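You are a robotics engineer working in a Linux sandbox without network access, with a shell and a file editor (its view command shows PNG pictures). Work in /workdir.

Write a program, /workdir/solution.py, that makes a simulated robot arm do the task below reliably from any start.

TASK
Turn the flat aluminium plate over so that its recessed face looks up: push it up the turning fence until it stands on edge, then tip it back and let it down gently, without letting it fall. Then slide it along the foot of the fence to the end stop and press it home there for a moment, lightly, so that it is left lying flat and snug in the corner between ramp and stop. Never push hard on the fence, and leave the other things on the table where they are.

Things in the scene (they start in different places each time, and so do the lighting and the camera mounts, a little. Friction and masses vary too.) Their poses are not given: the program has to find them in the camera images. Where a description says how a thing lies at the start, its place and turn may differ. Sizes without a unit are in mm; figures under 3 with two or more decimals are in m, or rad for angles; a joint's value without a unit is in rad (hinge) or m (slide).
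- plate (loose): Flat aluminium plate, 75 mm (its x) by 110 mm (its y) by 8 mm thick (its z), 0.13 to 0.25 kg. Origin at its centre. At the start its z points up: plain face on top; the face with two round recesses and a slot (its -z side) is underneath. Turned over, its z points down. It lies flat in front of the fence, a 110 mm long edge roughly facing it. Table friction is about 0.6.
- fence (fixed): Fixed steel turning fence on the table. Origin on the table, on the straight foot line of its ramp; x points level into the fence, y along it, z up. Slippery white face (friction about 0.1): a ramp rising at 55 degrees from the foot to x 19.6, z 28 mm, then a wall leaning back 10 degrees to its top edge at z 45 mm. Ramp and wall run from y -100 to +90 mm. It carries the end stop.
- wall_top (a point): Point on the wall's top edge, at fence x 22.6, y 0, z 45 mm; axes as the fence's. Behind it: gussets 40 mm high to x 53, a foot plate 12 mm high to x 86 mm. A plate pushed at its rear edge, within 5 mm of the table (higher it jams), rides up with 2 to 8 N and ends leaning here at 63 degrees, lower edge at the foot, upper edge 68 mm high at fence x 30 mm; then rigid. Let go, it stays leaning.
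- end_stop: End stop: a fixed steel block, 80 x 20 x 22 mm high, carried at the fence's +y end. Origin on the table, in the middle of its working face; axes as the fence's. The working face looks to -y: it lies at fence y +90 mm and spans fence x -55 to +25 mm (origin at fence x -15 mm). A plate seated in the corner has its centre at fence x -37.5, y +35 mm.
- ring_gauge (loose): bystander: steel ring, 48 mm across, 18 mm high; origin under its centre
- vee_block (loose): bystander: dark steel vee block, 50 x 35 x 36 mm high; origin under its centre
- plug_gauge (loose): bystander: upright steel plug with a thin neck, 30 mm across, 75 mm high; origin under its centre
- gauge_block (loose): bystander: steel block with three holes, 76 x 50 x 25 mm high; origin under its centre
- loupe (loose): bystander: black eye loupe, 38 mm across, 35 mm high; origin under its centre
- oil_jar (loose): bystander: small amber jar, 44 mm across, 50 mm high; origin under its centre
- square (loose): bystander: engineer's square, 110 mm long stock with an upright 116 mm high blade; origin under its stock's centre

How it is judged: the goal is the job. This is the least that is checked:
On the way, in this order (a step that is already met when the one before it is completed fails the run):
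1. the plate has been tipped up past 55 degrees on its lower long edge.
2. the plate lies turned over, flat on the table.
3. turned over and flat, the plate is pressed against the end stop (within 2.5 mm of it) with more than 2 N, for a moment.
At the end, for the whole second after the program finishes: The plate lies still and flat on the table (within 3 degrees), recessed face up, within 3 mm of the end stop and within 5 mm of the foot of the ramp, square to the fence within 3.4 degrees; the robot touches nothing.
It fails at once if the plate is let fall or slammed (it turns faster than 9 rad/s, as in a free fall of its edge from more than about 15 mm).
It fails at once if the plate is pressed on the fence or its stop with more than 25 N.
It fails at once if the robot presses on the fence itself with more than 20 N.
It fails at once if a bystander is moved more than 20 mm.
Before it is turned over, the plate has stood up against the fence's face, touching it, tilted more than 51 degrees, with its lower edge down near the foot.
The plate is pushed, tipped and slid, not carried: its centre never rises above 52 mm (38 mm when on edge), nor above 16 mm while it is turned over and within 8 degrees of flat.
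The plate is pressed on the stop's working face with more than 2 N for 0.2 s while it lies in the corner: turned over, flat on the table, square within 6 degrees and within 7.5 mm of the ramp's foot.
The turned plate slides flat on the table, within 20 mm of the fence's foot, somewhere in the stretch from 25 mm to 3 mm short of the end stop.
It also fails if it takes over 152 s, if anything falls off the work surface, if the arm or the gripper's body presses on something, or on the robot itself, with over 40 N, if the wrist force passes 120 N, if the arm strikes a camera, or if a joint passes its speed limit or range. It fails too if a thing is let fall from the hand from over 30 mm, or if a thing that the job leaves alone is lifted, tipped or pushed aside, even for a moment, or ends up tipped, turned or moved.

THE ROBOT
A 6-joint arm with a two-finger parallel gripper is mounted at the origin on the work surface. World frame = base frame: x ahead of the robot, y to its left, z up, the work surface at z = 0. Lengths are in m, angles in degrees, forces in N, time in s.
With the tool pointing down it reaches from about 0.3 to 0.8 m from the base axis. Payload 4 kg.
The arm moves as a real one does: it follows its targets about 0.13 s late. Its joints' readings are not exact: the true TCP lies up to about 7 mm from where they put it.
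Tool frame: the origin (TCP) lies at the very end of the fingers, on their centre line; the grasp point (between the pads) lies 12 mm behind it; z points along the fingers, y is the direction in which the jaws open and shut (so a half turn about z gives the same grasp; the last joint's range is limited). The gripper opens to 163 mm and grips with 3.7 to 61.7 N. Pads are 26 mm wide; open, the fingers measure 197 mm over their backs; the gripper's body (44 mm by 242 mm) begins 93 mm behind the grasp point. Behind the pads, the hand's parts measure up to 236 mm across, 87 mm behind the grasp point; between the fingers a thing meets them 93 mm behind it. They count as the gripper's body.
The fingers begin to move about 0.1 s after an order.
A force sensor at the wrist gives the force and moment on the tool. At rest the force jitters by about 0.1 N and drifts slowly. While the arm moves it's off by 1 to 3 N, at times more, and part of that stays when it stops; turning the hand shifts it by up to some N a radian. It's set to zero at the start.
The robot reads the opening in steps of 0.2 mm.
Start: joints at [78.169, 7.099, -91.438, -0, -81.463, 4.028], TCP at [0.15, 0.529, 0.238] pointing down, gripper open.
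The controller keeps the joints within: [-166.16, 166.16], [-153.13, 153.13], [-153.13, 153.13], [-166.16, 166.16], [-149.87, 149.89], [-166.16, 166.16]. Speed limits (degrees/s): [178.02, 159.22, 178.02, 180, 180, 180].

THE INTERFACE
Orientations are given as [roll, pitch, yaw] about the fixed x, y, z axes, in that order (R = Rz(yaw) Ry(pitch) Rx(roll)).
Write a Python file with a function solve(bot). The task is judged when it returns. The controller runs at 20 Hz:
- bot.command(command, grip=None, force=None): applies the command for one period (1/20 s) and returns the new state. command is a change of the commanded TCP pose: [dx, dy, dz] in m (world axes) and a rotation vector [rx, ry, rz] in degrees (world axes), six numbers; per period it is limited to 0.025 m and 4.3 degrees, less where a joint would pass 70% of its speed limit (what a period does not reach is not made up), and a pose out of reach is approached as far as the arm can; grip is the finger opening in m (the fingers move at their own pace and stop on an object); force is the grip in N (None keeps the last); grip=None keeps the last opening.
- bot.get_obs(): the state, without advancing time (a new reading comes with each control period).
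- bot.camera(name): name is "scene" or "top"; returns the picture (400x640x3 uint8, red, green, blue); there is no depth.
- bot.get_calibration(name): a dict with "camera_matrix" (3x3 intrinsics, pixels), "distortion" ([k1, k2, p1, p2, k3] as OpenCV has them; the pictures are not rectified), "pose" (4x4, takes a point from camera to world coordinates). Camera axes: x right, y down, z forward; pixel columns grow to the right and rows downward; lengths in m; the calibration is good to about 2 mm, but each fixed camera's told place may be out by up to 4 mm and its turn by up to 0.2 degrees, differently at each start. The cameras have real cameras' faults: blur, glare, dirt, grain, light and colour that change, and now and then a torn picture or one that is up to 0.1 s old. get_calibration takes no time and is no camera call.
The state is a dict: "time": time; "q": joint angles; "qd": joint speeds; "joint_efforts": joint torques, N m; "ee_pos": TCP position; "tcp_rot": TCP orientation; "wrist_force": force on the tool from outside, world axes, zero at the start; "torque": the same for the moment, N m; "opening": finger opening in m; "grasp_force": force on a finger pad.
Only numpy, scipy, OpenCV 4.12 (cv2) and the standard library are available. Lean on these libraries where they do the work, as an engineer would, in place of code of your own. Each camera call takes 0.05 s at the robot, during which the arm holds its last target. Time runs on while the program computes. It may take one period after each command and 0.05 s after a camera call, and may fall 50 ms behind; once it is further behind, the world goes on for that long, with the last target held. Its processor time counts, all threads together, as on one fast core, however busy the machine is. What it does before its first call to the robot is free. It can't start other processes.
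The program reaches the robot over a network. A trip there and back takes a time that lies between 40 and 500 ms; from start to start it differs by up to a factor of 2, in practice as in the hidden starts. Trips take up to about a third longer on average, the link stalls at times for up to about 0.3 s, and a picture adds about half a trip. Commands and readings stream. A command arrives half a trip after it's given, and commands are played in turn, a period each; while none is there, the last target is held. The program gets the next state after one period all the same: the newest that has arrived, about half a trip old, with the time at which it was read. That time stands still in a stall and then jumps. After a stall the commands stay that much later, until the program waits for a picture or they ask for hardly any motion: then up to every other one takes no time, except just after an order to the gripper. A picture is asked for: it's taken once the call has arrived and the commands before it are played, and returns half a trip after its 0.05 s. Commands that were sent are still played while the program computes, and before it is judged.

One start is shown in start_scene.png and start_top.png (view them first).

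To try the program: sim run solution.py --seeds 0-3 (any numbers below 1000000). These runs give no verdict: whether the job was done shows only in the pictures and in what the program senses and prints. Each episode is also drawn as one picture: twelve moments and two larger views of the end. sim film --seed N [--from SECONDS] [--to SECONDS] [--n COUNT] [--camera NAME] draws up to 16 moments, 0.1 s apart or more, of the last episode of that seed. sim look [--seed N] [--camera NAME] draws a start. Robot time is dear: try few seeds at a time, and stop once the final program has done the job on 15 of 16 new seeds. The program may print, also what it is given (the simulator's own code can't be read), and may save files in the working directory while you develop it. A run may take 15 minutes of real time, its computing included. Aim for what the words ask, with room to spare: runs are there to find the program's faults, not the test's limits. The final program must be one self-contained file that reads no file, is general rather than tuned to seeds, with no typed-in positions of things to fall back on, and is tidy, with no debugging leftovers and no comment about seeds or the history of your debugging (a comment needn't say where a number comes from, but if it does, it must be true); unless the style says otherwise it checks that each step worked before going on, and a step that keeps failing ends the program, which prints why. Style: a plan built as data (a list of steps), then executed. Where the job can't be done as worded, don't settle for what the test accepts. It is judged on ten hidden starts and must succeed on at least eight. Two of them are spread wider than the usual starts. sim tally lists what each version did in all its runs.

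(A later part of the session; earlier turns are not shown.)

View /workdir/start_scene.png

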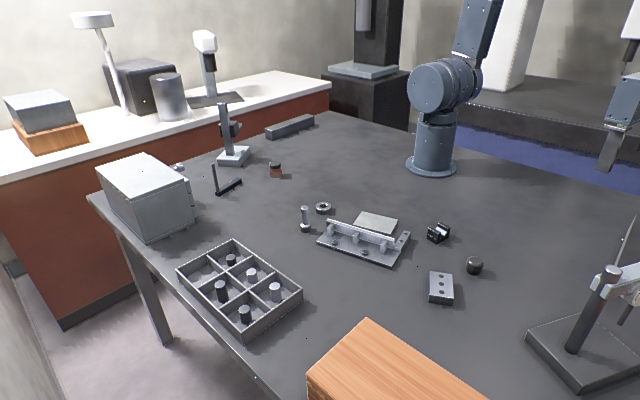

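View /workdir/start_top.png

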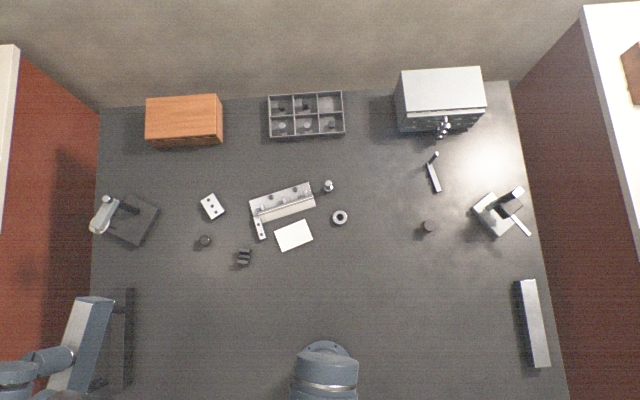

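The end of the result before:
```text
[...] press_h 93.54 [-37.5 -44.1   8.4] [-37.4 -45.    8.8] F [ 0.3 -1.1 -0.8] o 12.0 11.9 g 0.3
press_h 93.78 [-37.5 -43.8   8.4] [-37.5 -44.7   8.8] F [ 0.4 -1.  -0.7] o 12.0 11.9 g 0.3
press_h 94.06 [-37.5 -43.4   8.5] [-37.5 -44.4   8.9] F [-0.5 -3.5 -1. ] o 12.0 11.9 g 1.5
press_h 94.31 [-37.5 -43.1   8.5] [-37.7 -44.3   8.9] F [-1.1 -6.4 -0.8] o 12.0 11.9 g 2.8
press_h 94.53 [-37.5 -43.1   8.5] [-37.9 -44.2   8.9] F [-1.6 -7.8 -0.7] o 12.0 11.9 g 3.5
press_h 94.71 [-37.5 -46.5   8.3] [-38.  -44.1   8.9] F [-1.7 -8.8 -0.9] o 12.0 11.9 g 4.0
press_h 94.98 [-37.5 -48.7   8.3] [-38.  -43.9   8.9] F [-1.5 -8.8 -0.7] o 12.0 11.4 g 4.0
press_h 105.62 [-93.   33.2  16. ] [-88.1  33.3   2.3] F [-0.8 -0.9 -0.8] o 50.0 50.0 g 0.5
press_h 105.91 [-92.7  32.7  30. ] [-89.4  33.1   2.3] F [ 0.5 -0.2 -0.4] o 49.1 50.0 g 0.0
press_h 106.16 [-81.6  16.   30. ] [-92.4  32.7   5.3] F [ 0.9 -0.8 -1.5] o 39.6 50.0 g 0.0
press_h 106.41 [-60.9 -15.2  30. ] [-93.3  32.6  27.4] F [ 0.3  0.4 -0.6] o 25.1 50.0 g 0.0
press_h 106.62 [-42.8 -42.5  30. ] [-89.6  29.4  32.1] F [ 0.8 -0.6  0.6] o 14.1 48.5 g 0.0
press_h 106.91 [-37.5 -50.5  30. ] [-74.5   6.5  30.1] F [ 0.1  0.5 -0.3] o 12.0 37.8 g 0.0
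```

```bash
cd /workdir; sim run solution.py --seeds 200-207 | tee f1.txt
```

```text
seed 200: ran (99.72 s, 1.12 s of it while the program computed)
  peaks (forces smoothed over 0.04 s; joint_speed as a share of its limit): {'wrist_N': 15.92, 'joint_speed': 0.23}
  printed:
    At release the hand pressed the plate on the table with 5.2 N.
    The plate lies 0.7 mm from the ramp and 0.1 mm from the stop, 0.0 degrees off square.
    Done: the plate lies turned over in the corner.
seed 201: ran (97.24 s, 1.2 s of it while the program computed)
  peaks (forces smoothed over 0.04 s; joint_speed as a share of its limit): {'wrist_N': 11.61, 'joint_speed': 0.23}
  printed:
    At release the hand pressed the plate on the table with 6.1 N.
    The plate lies 1.2 mm from the ramp and -0.1 mm from the stop, 0.3 degrees off square.
    Done: the plate lies turned over in the corner.
seed 202: ran (98.07 s, 1.17 s of it while the program computed)
  peaks (forces smoothed over 0.04 s; joint_speed as a share of its limit): {'wrist_N': 11.8, 'joint_speed': 0.24}
  printed:
    At release the hand pressed the plate on the table with 6.1 N.
    The plate lies 0.6 mm from the ramp and -0.3 mm from the stop, 0.2 degrees off square.
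    Done: the plate lies turned over in the corner.
seed 203: ran (102.82 s, 1.14 s of it while the program computed)
  peaks (forces smoothed over 0.04 s; joint_speed as a share of its limit): {'wrist_N': 13.31, 'joint_speed': 0.22}
  printed:
    At release the hand pressed the plate on the table with 3.4 N.
    The plate lies 0.1 mm from the ramp and 0.1 mm from the stop, 0.2 degrees off square.
    Done: the plate lies turned over in the corner.
seed 204: ran (97.08 s, 1.15 s of it while the program computed)
  peaks (forces smoothed over 0.04 s; joint_speed as a share of its limit): {'wrist_N': 11.86, 'joint_speed': 0.22}
  printed:
    At release the hand pressed the plate on the table with 5.6 N.
    The plate lies 2.2 mm from the ramp and 0.4 mm from the stop, 0.6 degrees off square.
    Done: the plate lies turned over in the corner.
seed 205: ran (101.52 s, 1.35 s of it while the program computed)
  peaks (forces smoothed over 0.04 s; joint_speed as a share of its limit): {'wrist_N': 15.78, 'joint_speed': 0.22}
  printed:
    At release the hand pressed the plate on the table with 6.1 N.
    The plate lies 1.4 mm from the ramp and -0.1 mm from the stop, 0.1 degrees off square.
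    Done: the plate lies turned over in the corner.
seed 206: ran (99.14 s, 1.07 s of it while the program computed)
  peaks (forces smoothed over 0.04 s; joint_speed as a share of its limit): {'wrist_N': 11.57, 'joint_speed': 0.23}
  printed:
    At release the hand pressed the plate on the table with 6.1 N.
    The plate lies 0.1 mm from the ramp and -0.3 mm from the stop, 0.3 degrees off square.
    Done: the plate lies turned over in the corner.
seed 207: ran (98.95 s, 1.15 s of it while the program computed)
  peaks (forces smoothed over 0.04 s; joint_speed as a share of its limit): {'wrist_N': 14.74, 'joint_speed': 0.29}
  printed:
    At release the hand pressed the plate on the table with 5.3 N.
    The plate lies 1.9 mm from the ramp and -0.1 mm from the stop, 0.2 degrees off square.
    Done: the plate lies turned over in the corner.
seed 200 drawn, picture: /workdir/pics/film_31_200.png
seed 201 drawn, picture: /workdir/pics/film_31_201.png
seed 202 drawn, picture: /workdir/pics/film_31_202.png
seed 203 drawn, picture: /workdir/pics/film_31_203.png
seed 204 drawn, picture: /workdir/pics/film_31_204.png
seed 205 drawn, picture: /workdir/pics/film_31_205.png
seed 206 drawn, picture: /workdir/pics/film_31_206.png
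seed 207 drawn, picture: /workdir/pics/film_31_207.png
8 run
```

```bash
cd /workdir; sim run solution.py --seeds 208-215 | tee f2.txt; python3 - <<'E'
import cv2,glob,numpy as np
T=[]
for s in range(200,216):
    im=cv2.imread(glob.glob('pics/film_*_%d.png'%s)[0])
    a,b=im[:225,:300],im[450:675,900:1200]
    d=np.clip(cv2.absdiff(a,b).astype(int)*3,0,255).astype(np.uint8)[70:200,70:250]
    t=cv2.resize(im[675+130:675+280,190:410],(264,180));cv2.putText(t,str(s),(2,175),0,.5,(0,255,255))
    T.append(np.hstack([t,cv2.resize(d,(249,180))]))
cv2.imwrite('a.png',np.vstack([np.hstack(T[i:i+4]) for i in range(0,16,4)]))
E
sim tally | tail -30; sed -n '/^# -* arm/,$p' solution.py
```

View /workdir/a.png

```text
seed 208: ran (96.36 s, 0.92 s of it while the program computed)
  peaks (forces smoothed over 0.04 s; joint_speed as a share of its limit): {'wrist_N': 12.7, 'joint_speed': 0.23}
  printed:
    At release the hand pressed the plate on the table with 6.5 N.
    The plate lies 0.2 mm from the ramp and -0.3 mm from the stop, 0.3 degrees off square.
    Done: the plate lies turned over in the corner.
seed 209: ran (101.22 s, 1.1 s of it while the program computed)
  peaks (forces smoothed over 0.04 s; joint_speed as a share of its limit): {'wrist_N': 15.12, 'joint_speed': 0.24}
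  printed:
    At release the hand pressed the plate on the table with 5.9 N.
    The plate lies 2.1 mm from the ramp and 1.0 mm from the stop, 0.1 degrees off square.
    Done: the plate lies turned over in the corner.
seed 210: ran (104.68 s, 1.12 s of it while the program computed)
  peaks (forces smoothed over 0.04 s; joint_speed as a share of its limit): {'wrist_N': 18.53, 'joint_speed': 0.27}
  printed:
    At release the hand pressed the plate on the table with 0.9 N.
    The plate lies 2.3 mm from the ramp and -0.1 mm from the stop, 0.3 degrees off square.
    Done: the plate lies turned over in the corner.
seed 211: ran (103.94 s, 0.68 s of it while the program computed)
  peaks (forces smoothed over 0.04 s; joint_speed as a share of its limit): {'wrist_N': 18.11, 'joint_speed': 0.26}
  printed:
    At release the hand pressed the plate on the table with 5.6 N.
    The plate lies 0.7 mm from the ramp and -0.2 mm from the stop, 0.3 degrees off square.
    Done: the plate lies turned over in the corner.
seed 212: ran (98.04 s, 0.9 s of it while the program computed)
  peaks (forces smoothed over 0.04 s; joint_speed as a share of its limit): {'wrist_N': 11.95, 'joint_speed': 0.26}
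  printed:
    At release the hand pressed the plate on the table with 5.4 N.
    The plate lies 1.3 mm from the ramp and 0.1 mm from the stop, 0.1 degrees off square.
    Done: the plate lies turned over in the corner.
seed 213: ran (100.72 s, 0.83 s of it while the program computed)
  peaks (forces smoothed over 0.04 s; joint_speed as a share of its limit): {'wrist_N': 15.75, 'joint_speed': 0.22}
  printed:
    At release the hand pressed the plate on the table with 5.9 N.
    The plate lies 1.8 mm from the ramp and -0.1 mm from the stop, 0.2 degrees off square.
    Done: the plate lies turned over in the corner.
seed 214: ran (101.52 s, 1.23 s of it while the program computed)
  peaks (forces smoothed over 0.04 s; joint_speed as a share of its limit): {'wrist_N': 14.53, 'joint_speed': 0.26}
  printed:
    At release the hand pressed the plate on the table with 5.7 N.
    The plate lies 1.0 mm from the ramp and -0.2 mm from the stop, 0.0 degrees off square.
    Done: the plate lies turned over in the corner.
seed 215: ran (104.96 s, 1.44 s of it while the program computed)
  peaks (forces smoothed over 0.04 s; joint_speed as a share of its limit): {'wrist_N': 12.15, 'joint_speed': 0.26}
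  printed:
    At release the hand pressed the plate on the table with 5.8 N.
    The plate lies 1.0 mm from the ramp and 0.3 mm from the stop, 0.0 degrees off square.
    Done: the plate lies turned over in the corner.
seed 208 drawn, picture: /workdir/pics/film_39_208.png
seed 209 drawn, picture: /workdir/pics/film_39_209.png
seed 210 drawn, picture: /workdir/pics/film_39_210.png
seed 211 drawn, picture: /workdir/pics/film_39_211.png
seed 212 drawn, picture: /workdir/pics/film_39_212.png
seed 213 drawn, picture: /workdir/pics/film_39_213.png
seed 214 drawn, picture: /workdir/pics/film_39_214.png
seed 215 drawn, picture: /workdir/pics/film_39_215.png
8 run
version 1, grab.py: 4 runs, on seeds 0-3; peak wrist force 0 N, highest fall 0 mm, largest shift of a thing to be left alone 0 mm
version 2, probe.py: 1 runs, on seeds 4; peak wrist force 38 N, highest fall 0 mm, largest shift of a thing to be left alone 0 mm
version 3, logged.py: 1 runs, on seeds 0; peak wrist force 12 N, highest fall 0 mm, largest shift of a thing to be left alone 0 mm
version 4, logged.py: 3 runs, on seeds 1-3; peak wrist force 15 N, highest fall 0 mm, largest shift of a thing to be left alone 0 mm
version 5, logged.py: 4 runs, on seeds 11,16-17,28; peak wrist force 18 N, highest fall 0 mm, largest shift of a thing to be left alone 0 mm
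version 6, logged.py: 1 runs, on seeds 28; peak wrist force 18 N, highest fall 0 mm, largest shift of a thing to be left alone 0 mm
version 7, scene_only.py: 1 runs, on seeds 18; peak wrist force 10 N, highest fall 0 mm, largest shift of a thing to be left alone 0 mm
version 8, solution.py: 6 runs, on seeds 100-105; peak wrist force 16 N, highest fall 0 mm, largest shift of a thing to be left alone 0 mm
version 9, logged.py: 1 runs, on seeds 105; peak wrist force 15 N, highest fall 0 mm, largest shift of a thing to be left alone 0 mm
version 10, logged.py: 1 runs, on seeds 105; peak wrist force 15 N, highest fall 0 mm, largest shift of a thing to be left alone 0 mm
version 11, solution.py as it stands: 16 runs, on seeds 200-215; peak wrist force 18 N, highest fall 0 mm, largest shift of a thing to be left alone 0 mm
# ---------------------------------------------------------------- arm

COORDINATES = "x", "y", "z", "yaw", "tilt", "heel"
FEEDBACK_DELAY = 0.9
LIGHT_GRIP, FIRM_GRIP = 4.0, 15.0


class Arm:
    """Streams hand poses (x, y, z, yaw, tilt, heel) given in the fence's frame.

    At yaw 0 the jaws open along the fence. A positive tilt leans the hand away from the fence,
    a positive heel leans it towards the end stop.
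    """

    def __init__(self, bot):
        self.bot = bot
        self.state = bot.get_obs()
        self.position = np.array(self.state["ee_pos"], float)
        self.rotation = Rotation.from_euler("xyz", self.state["tcp_rot"], degrees=True)
        self.opening, self.grip_force = self.state["opening"], FIRM_GRIP
        self.fence, self.table = np.zeros(3), 0.0

    @property
    def pose(self):
        roll, pitch, yaw = self.rotation.as_euler("xyz")
        x, y, yaw = compose(invert(self.fence), [*self.position[:2], yaw])
        return np.array([x, y, self.position[2] - self.table, yaw, -pitch, np.pi - roll % (2 * np.pi)])

    @property
    def measured(self):
        return place(invert(self.fence), self.state["ee_pos"]) - [0, 0, self.table]

    @property
    def force(self):
        return place([0, 0, -self.fence[2]], self.state["wrist_force"])

    def send(self, pose):
        position = place(self.fence, pose[:3]) + [0, 0, self.table]
        rotation = Rotation.from_euler("xyz", [np.pi - pose[5], -pose[4], self.fence[2] + pose[3]])
        turn = (rotation * self.rotation.inv()).as_rotvec(degrees=True)
        self.state = self.bot.command([*(position - self.position), *turn], self.opening, self.grip_force)
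        self.position, self.rotation = position, rotation

    def move(self, speed=0.12, seconds=0.4, opening=None, **changes):
        """Ease to the changed coordinates at the given mean speed, taking at least the given time."""
        start, start_opening = self.pose, self.opening
        way = np.array([changes.get(k, v) for k, v in zip(COORDINATES, start)]) - start
        seconds = max(seconds, np.linalg.norm(way[:3]) / speed, np.abs(way[3:]).max() / np.radians(35))
        for share in eased(seconds):
            if opening is not None:
                self.opening = start_opening + share * (opening - start_opening)
            self.send(start + share * way)

    def hold(self, seconds):
        """Stand still; return the force felt at the end."""
        pose, forces = self.pose, []
        for _ in range(round(seconds / PERIOD)):
            self.send(pose)
            forces.append(self.force)
        return np.median(forces[-5:], axis=0)

    def settle(self):
        """Wait until the readings show the hand at its target; return the force felt there."""
        force = self.hold(FEEDBACK_DELAY)
        for _ in range(8):
            if np.linalg.norm(self.measured - self.pose[:3]) < 2 * MM:
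                return force
            force = self.hold(0.25)
        raise StepFailed("the hand did not reach its target")

    def feel(self, direction, reach, speed, threshold, dwell=0.0):
        """Creep until the opposing force rises by threshold, dwell, back off. Return the contact's place or None."""
        rest, start = self.settle(), self.pose
        step = np.array([*direction, 0, 0, 0])
        for travel in np.arange(0, reach, speed * PERIOD):
            self.send(start + travel * step)
            if (rest - self.force) @ direction > threshold:
                contact = self.measured
                for retreat in [0] * round(dwell / PERIOD) + [MM] * 3:
                    self.send(self.pose - retreat * step)
                return contact
        return None

    def pinch(self, force):
        """Close slowly on the plate's short ends."""
        self.grip_force = force
        self.move(opening=PLATE_LENGTH - 10 * MM, seconds=1.2)
        self.hold(FEEDBACK_DELAY + 0.4)
        return self.holds_plate()

    def release(self):
        self.move(opening=PINCH_OPENING, seconds=1.0)
        self.grip_force = FIRM_GRIP
        self.wait_for_jaws()

    def wait_for_jaws(self):
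        for _ in range(round(2.5 / PERIOD)):
            self.hold(PERIOD)
            if abs(self.state["opening"] - self.opening) < 2 * MM:
                return
        raise StepFailed("the jaws did not open")

    def holds_plate(self):
        return abs(self.state["opening"] - PLATE_LENGTH) < 4 * MM


def eased(seconds):
    """Shares of a smooth move, one for each period."""
    return (1 - np.cos(np.linspace(0, np.pi, int(np.ceil(seconds / PERIOD)) + 1)[1:])) / 2


# ---------------------------------------------------------------- steps

TRAVEL_Z, HOP_Z, SKIM_Z, LANDING_Z = 140 * MM, 30 * MM, 2 * MM, 0.5 * MM
LANE_Y = 0.0
LINED_UP_X = -60 * MM
PUSH_OPENING = 50 * MM
PINCH_OPENING = PLATE_LENGTH + 14 * MM
PINCH_DEPTH = 8 * MM
PINCH_OFF_CENTRE = 3 * MM
CONTACT_GIVE = 0.8 * MM


class Job:
    """What the steps share: the arm, the cameras, and the plate's last known flat pose."""

    def __init__(self, bot):
        self.arm = Arm(bot)
        self.views = [View(bot, name) for name in FENCE_OUTLINES]
        self.plate = None

    def approach(self, x, y, opening, yaw=0.0, heel=0.0):
        """Bring the hand over a spot, without coming down on the way."""
        if self.arm.pose[2] < HOP_Z:
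            self.arm.move(z=HOP_Z)
        self.arm.move(x=x, y=y, yaw=yaw, tilt=0, heel=heel, opening=opening, speed=0.2, seconds=1.0)
        self.arm.move(z=HOP_Z)

    def get_behind_plate(self, gap):
        """Put both fingertips just above the table, behind the plate's rear edge."""
        x, y, yaw = self.plate
        self.arm.grip_force = FIRM_GRIP
        self.approach(pusher_x(x) - gap - abs(np.sin(yaw)) * PLATE_LENGTH / 2, y, PUSH_OPENING)
        self.arm.move(z=SKIM_Z, speed=0.035)

    def push_plate_to(self, x, speed):
        self.arm.move(x=pusher_x(x), speed=speed)
        self.arm.settle()
        self.arm.move(x=pusher_x(x) - 5 * MM)

    def clear_view(self):
        """Lift the hand and swing it to the left of the fence, out of both cameras' way."""
        arm = self.arm
        arm.move(z=TRAVEL_Z)
        bearing = np.arctan2(arm.fence[1], arm.fence[0]) + np.radians(35)
        x, y, _ = place(invert(arm.fence), 0.45 * np.array([np.cos(bearing), np.sin(bearing), 0]))
        arm.move(x=x, y=y, speed=0.2)

    def look(self, shape, expected, turned):
        """Measure the flat plate near the expected place. A turned plate must show its recesses."""
        self.clear_view()
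        for view in self.views * 2:
            view.snap(2)
            bloom = None if shape is PLATE_OUTLINE else view.bloom
            fit = view.find(shape, compose(view.fence, [*expected, 0]), [0.04, 0.04, np.radians(15)], bloom)
            recesses_seen = view.face_contrast(fit.pose) > view.plain_contrast + 8
            if fit.support > MIN_SUPPORT and (recesses_seen or not turned):
                self.plate = compose(invert(view.fence), fit.pose)
                return
        raise StepFailed(f"the plate is not seen lying {'recesses up ' if turned else ''}where it should be")


def pusher_x(plate_x):
    """Hand x at which the fingers touch the rear edge of the flat plate."""
    return plate_x - PLATE_WIDTH / 2 - FINGER_HALF_WIDTH


def swing_pose(angle, y):
    """Hand pose that pinches the upper edge of the plate standing at this angle on its lower edge.

    Up to the vertical the hand turns with the plate. Beyond it the plate pivots between the
    pads, and the hand comes upright again so that the fingertips can reach the table. A small
    bias, taken up by slip in the pads, keeps the lower edge on the table and off the ramp.
    """
    degrees = np.degrees(angle)
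    along, across = np.array([np.cos(angle), np.sin(angle)]), np.array([-np.sin(angle), np.cos(angle)])
    if degrees <= 90:
        lower_edge = PLATE_THICKNESS / 2 * across
    else:
        lower_edge = np.array([-PLATE_THICKNESS, 0]) - PLATE_THICKNESS / 2 * across
    pivot = lower_edge + (PLATE_WIDTH - PINCH_DEPTH / 2) * along
    most_tilt = np.pi / 2 - LEAN
    tilt = np.interp(degrees, [np.degrees(LEAN), 90, 110, 160], [0, most_tilt, most_tilt, 0])
    bias = np.interp(degrees, [np.degrees(LEAN), 90, 120], [0, -0.4 * MM, -1.3 * MM])
    to_tip, over_pad = np.array([np.sin(tilt), -np.cos(tilt)]), np.array([np.cos(tilt), np.sin(tilt)])
    x, z = pivot + PINCH_DEPTH / 2 * to_tip + PINCH_OFF_CENTRE * over_pad + bias
    return np.array([x, y, max(z, LANDING_Z), 0, tilt, 0])


def survey(job):
    """Find the fence, and the plate in front of it, in each camera that shows both clearly."""
    if job.plate is not None:
        job.clear_view()
    plates = {}
    for view in job.views:
        view.snap(3)
        fence = view.find(FENCE_OUTLINES[view.name], *WORKSPACE)
        plate = view.find(PLATE_OUTLINE, compose(fence.pose, [-0.12, 0, 0]), [0.1, 0.1, np.radians(45)])
        if min(fence.support, plate.support) > MIN_SUPPORT:
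            view.fence, view.bloom, view.plain_contrast = fence.pose, plate.bloom, view.face_contrast(plate.pose)
            plates[view] = compose(invert(fence.pose), plate.pose)
    require(plates, "no camera shows both the fence and the plate")
    poses = np.array([[view.fence, plate] for view, plate in plates.items()])
    require(np.all(np.ptp(poses, axis=0) < [30 * MM, 30 * MM, np.radians(3)]), "the cameras disagree")
    job.views = list(plates)
    job.arm.fence, job.plate = poses.mean(axis=0)


def touch_table(job):
    """Come down astride the plate, clear of the end stop, and feel for the table's height."""
    arm, opening = job.arm, PLATE_LENGTH + 34 * MM
    arm.table = 0.0
    finger_corner_x = compose(job.plate, [FINGER_HALF_WIDTH, opening / 2 + FINGER_THICKNESS, 0])[0]
    setback = np.clip(finger_corner_x - (STOP_END_X - 15 * MM), 0, 32 * MM)
    x, y, yaw = compose(job.plate, [-setback, 0, 0])
    job.approach(x, y, opening, yaw)
    arm.move(z=8.5 * MM, speed=0.025)
    contact = arm.feel([0, 0, -1], reach=19 * MM, speed=1.2 * MM, threshold=3.0)
    require(contact is not None, "the table was not felt")
    arm.table = contact[2]


def line_up(job):
    """Slide the plate on the table, between the jaws, until it is square to the middle of the fence."""
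    arm = job.arm
    arm.move(z=SKIM_Z)
    require(arm.pinch(FIRM_GRIP), "the plate is not between the jaws")
    shift = min(0, LINED_UP_X - 20 * MM - job.plate[0])
    arm.move(x=arm.pose[0] + shift, y=LANE_Y, yaw=0, speed=0.025, seconds=1.0)
    arm.hold(0.3)
    arm.release()
    job.plate = np.array([job.plate[0] + shift, LANE_Y, 0])


def calibrate(job):
    """Push the plate to a known place; where the camera then sees it tells the hand's error."""
    job.get_behind_plate(gap=15 * MM)
    job.push_plate_to(LINED_UP_X, speed=0.025)
    job.look(PLATE_OUTLINE, (LINED_UP_X, LANE_Y), turned=False)
    error = job.plate - [LINED_UP_X, LANE_Y, 0]
    require(np.hypot(*error[:2]) < 18 * MM and abs(error[2]) < np.radians(3), "the plate is not where it was put")
    job.arm.fence = compose(job.arm.fence, [-error[0], -error[1], 0])


def push_up(job):
    """Push the rear edge to the foot of the ramp, until the plate is felt to lean rigidly.

    That contact locates the foot better than the cameras do, so the hand's frame is moved onto it.
    """
    arm = job.arm
    end_x = -PLATE_THICKNESS * np.sin(LEAN) - FINGER_HALF_WIDTH
    job.get_behind_plate(gap=5 * MM)
    arm.move(x=end_x - 3 * MM, speed=0.013)
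    contact = arm.feel([1, 0, 0], reach=9 * MM, speed=1.0 * MM, threshold=3.0)
    arm.move(x=end_x - 10 * MM)
    require(contact is not None, "the plate was not felt standing against the fence")
    arm.fence = compose(arm.fence, [contact[0] - CONTACT_GIVE - end_x, 0, 0])


def pinch_upper_edge(job):
    """Take the leaning plate lightly by the top of its short ends, above the wall."""
    arm = job.arm
    x, y, z = swing_pose(LEAN, job.plate[1])[:3]
    arm.move(z=z, opening=PINCH_OPENING, seconds=1.0)
    arm.wait_for_jaws()
    arm.move(x=x, y=y, speed=0.04)
    require(arm.pinch(LIGHT_GRIP), "no standing plate is between the jaws")


def let_down(job):
    """Tip the plate back over its lower edge, lay it on the table and let go."""
    arm = job.arm
    for share in eased(10.0):
        arm.send(swing_pose(LEAN + share * (np.pi - LEAN), job.plate[1]))
        require(arm.holds_plate(), "the plate slipped out of the jaws")
    holding = arm.settle()
    require(arm.holds_plate(), "the plate slipped out of the jaws")
    arm.release()
    print(f"At release the hand pressed the plate on the table with {(holding - arm.hold(0.25))[2]:.1f} N.")


def check_turned(job):
    job.look(PLATE_OUTLINE_AT_FOOT, (SEAT[0] - PLATE_THICKNESS, (LANE_Y + SEAT[1]) / 2), turned=True)


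def push_to_foot(job):
    """Close the gap that the turn has left between the plate and the ramp."""
    job.get_behind_plate(gap=5 * MM)
    job.push_plate_to(SEAT[0], speed=0.008)


def press_home(job):
    """Slide the plate to the end stop with the back of a finger, and press it there for a moment.

    The jaws stand ajar at a light grip, so that the finger gives way and limits the pressure.
    The hand heels over to lift the trailing end of its wide body above tall bystanders,
    and it rises a little on the way so as not to wedge the plate against the table.
    """
    arm, ajar, heel = job.arm, 12 * MM, np.radians(12)
    finger_back = ajar / 2 + FINGER_THICKNESS
    behind = PLATE_LENGTH / 2 + finger_back * np.cos(heel) + (PLATE_THICKNESS - SKIM_Z) * np.tan(heel)
    job.approach(SEAT[0], job.plate[1] - behind - 5 * MM, ajar, heel=heel)
    arm.move(z=SKIM_Z + 0.5 * MM + finger_back * np.sin(heel), speed=0.03)
    arm.grip_force = LIGHT_GRIP
    arm.move(y=SEAT[1] - behind - 3 * MM, z=arm.pose[2] + 1 * MM, speed=0.012)
    contact = arm.feel([0, 1, 0.05], reach=11 * MM, speed=1.5 * MM, threshold=4.0, dwell=0.3)
    arm.move(y=SEAT[1] - behind - 5 * MM)
    require(contact is not None, "the end stop was not felt")


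def check_seated(job):
    job.look(PLATE_OUTLINE_IN_CORNER, SEAT, turned=True)
    error = [*SEAT, 0] - job.plate
    print(f"The plate lies {error[0] / MM:.1f} mm from the ramp and {error[1] / MM:.1f} mm from the stop, "
          f"{abs(np.degrees(error[2])):.1f} degrees off square.")
    require(np.all(np.abs(error) < [3 * MM, 2 * MM, np.radians(2)]), "the plate is not snug in the corner")


# ---------------------------------------------------------------- plan

# After a step's first failure the plan resumes at retry_from; None means that a retry is not safe.
Step = namedtuple("Step", "name action retry_from")
PLAN = [
    Step("find the fence and the plate", survey, survey),
    Step("feel for the table", touch_table, survey),
    Step("line the plate up", line_up, survey),
    Step("match the hand to the camera", calibrate, survey),
    Step("push the plate up the fence", push_up, None),
    Step("pinch the plate's upper edge", pinch_upper_edge, None),
    Step("tip the plate back and let it down", let_down, None),
    Step("see the plate turned over", check_turned, check_turned),
    Step("push the plate to the ramp's foot", push_to_foot, check_turned),
    Step("press the plate home", press_home, check_turned),
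    Step("see the plate seated", check_seated, push_to_foot),
]


def execute(plan, job):
    """Run the steps in turn; return whether the last one was reached and passed."""
    actions, failed, index = [step.action for step in plan], set(), 0
    while index < len(plan):
        step = plan[index]
        try:
            step.action(job)
            index += 1
        except StepFailed as reason:
            print(f"Could not {step.name}: {reason}.")
            if step.retry_from is None or step in failed:
                return False
            failed.add(step)
            index = actions.index(step.retry_from)
    return True


def solve(bot):
    done = execute(PLAN, Job(bot))
    print("Done: the plate lies turned over in the corner." if done else "Stopped: the job is not done.")
```

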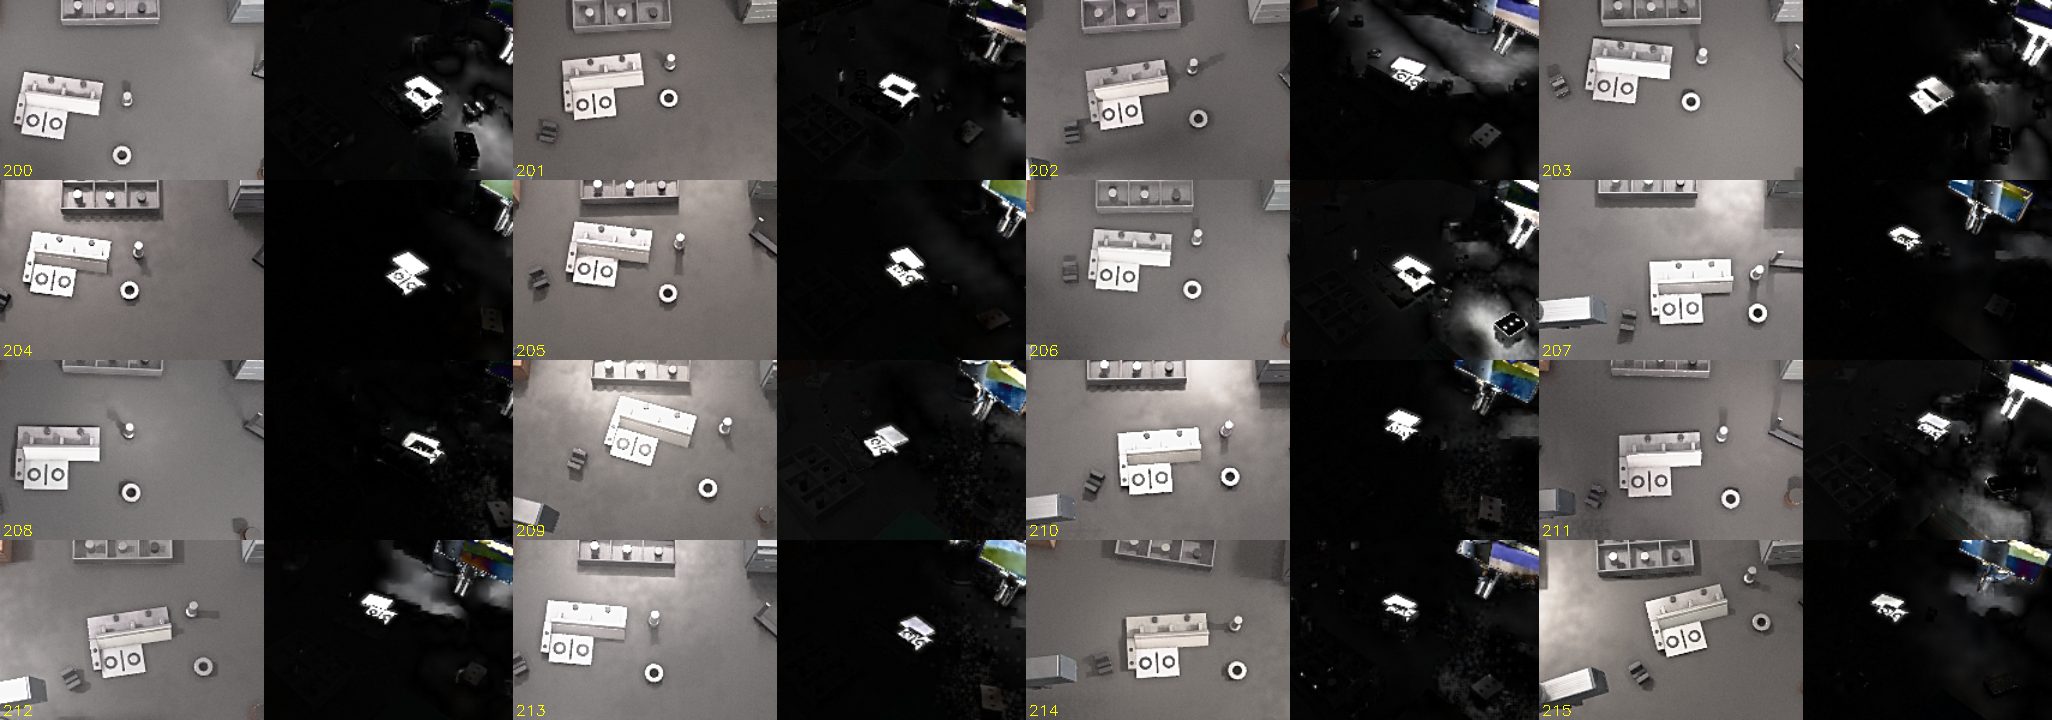

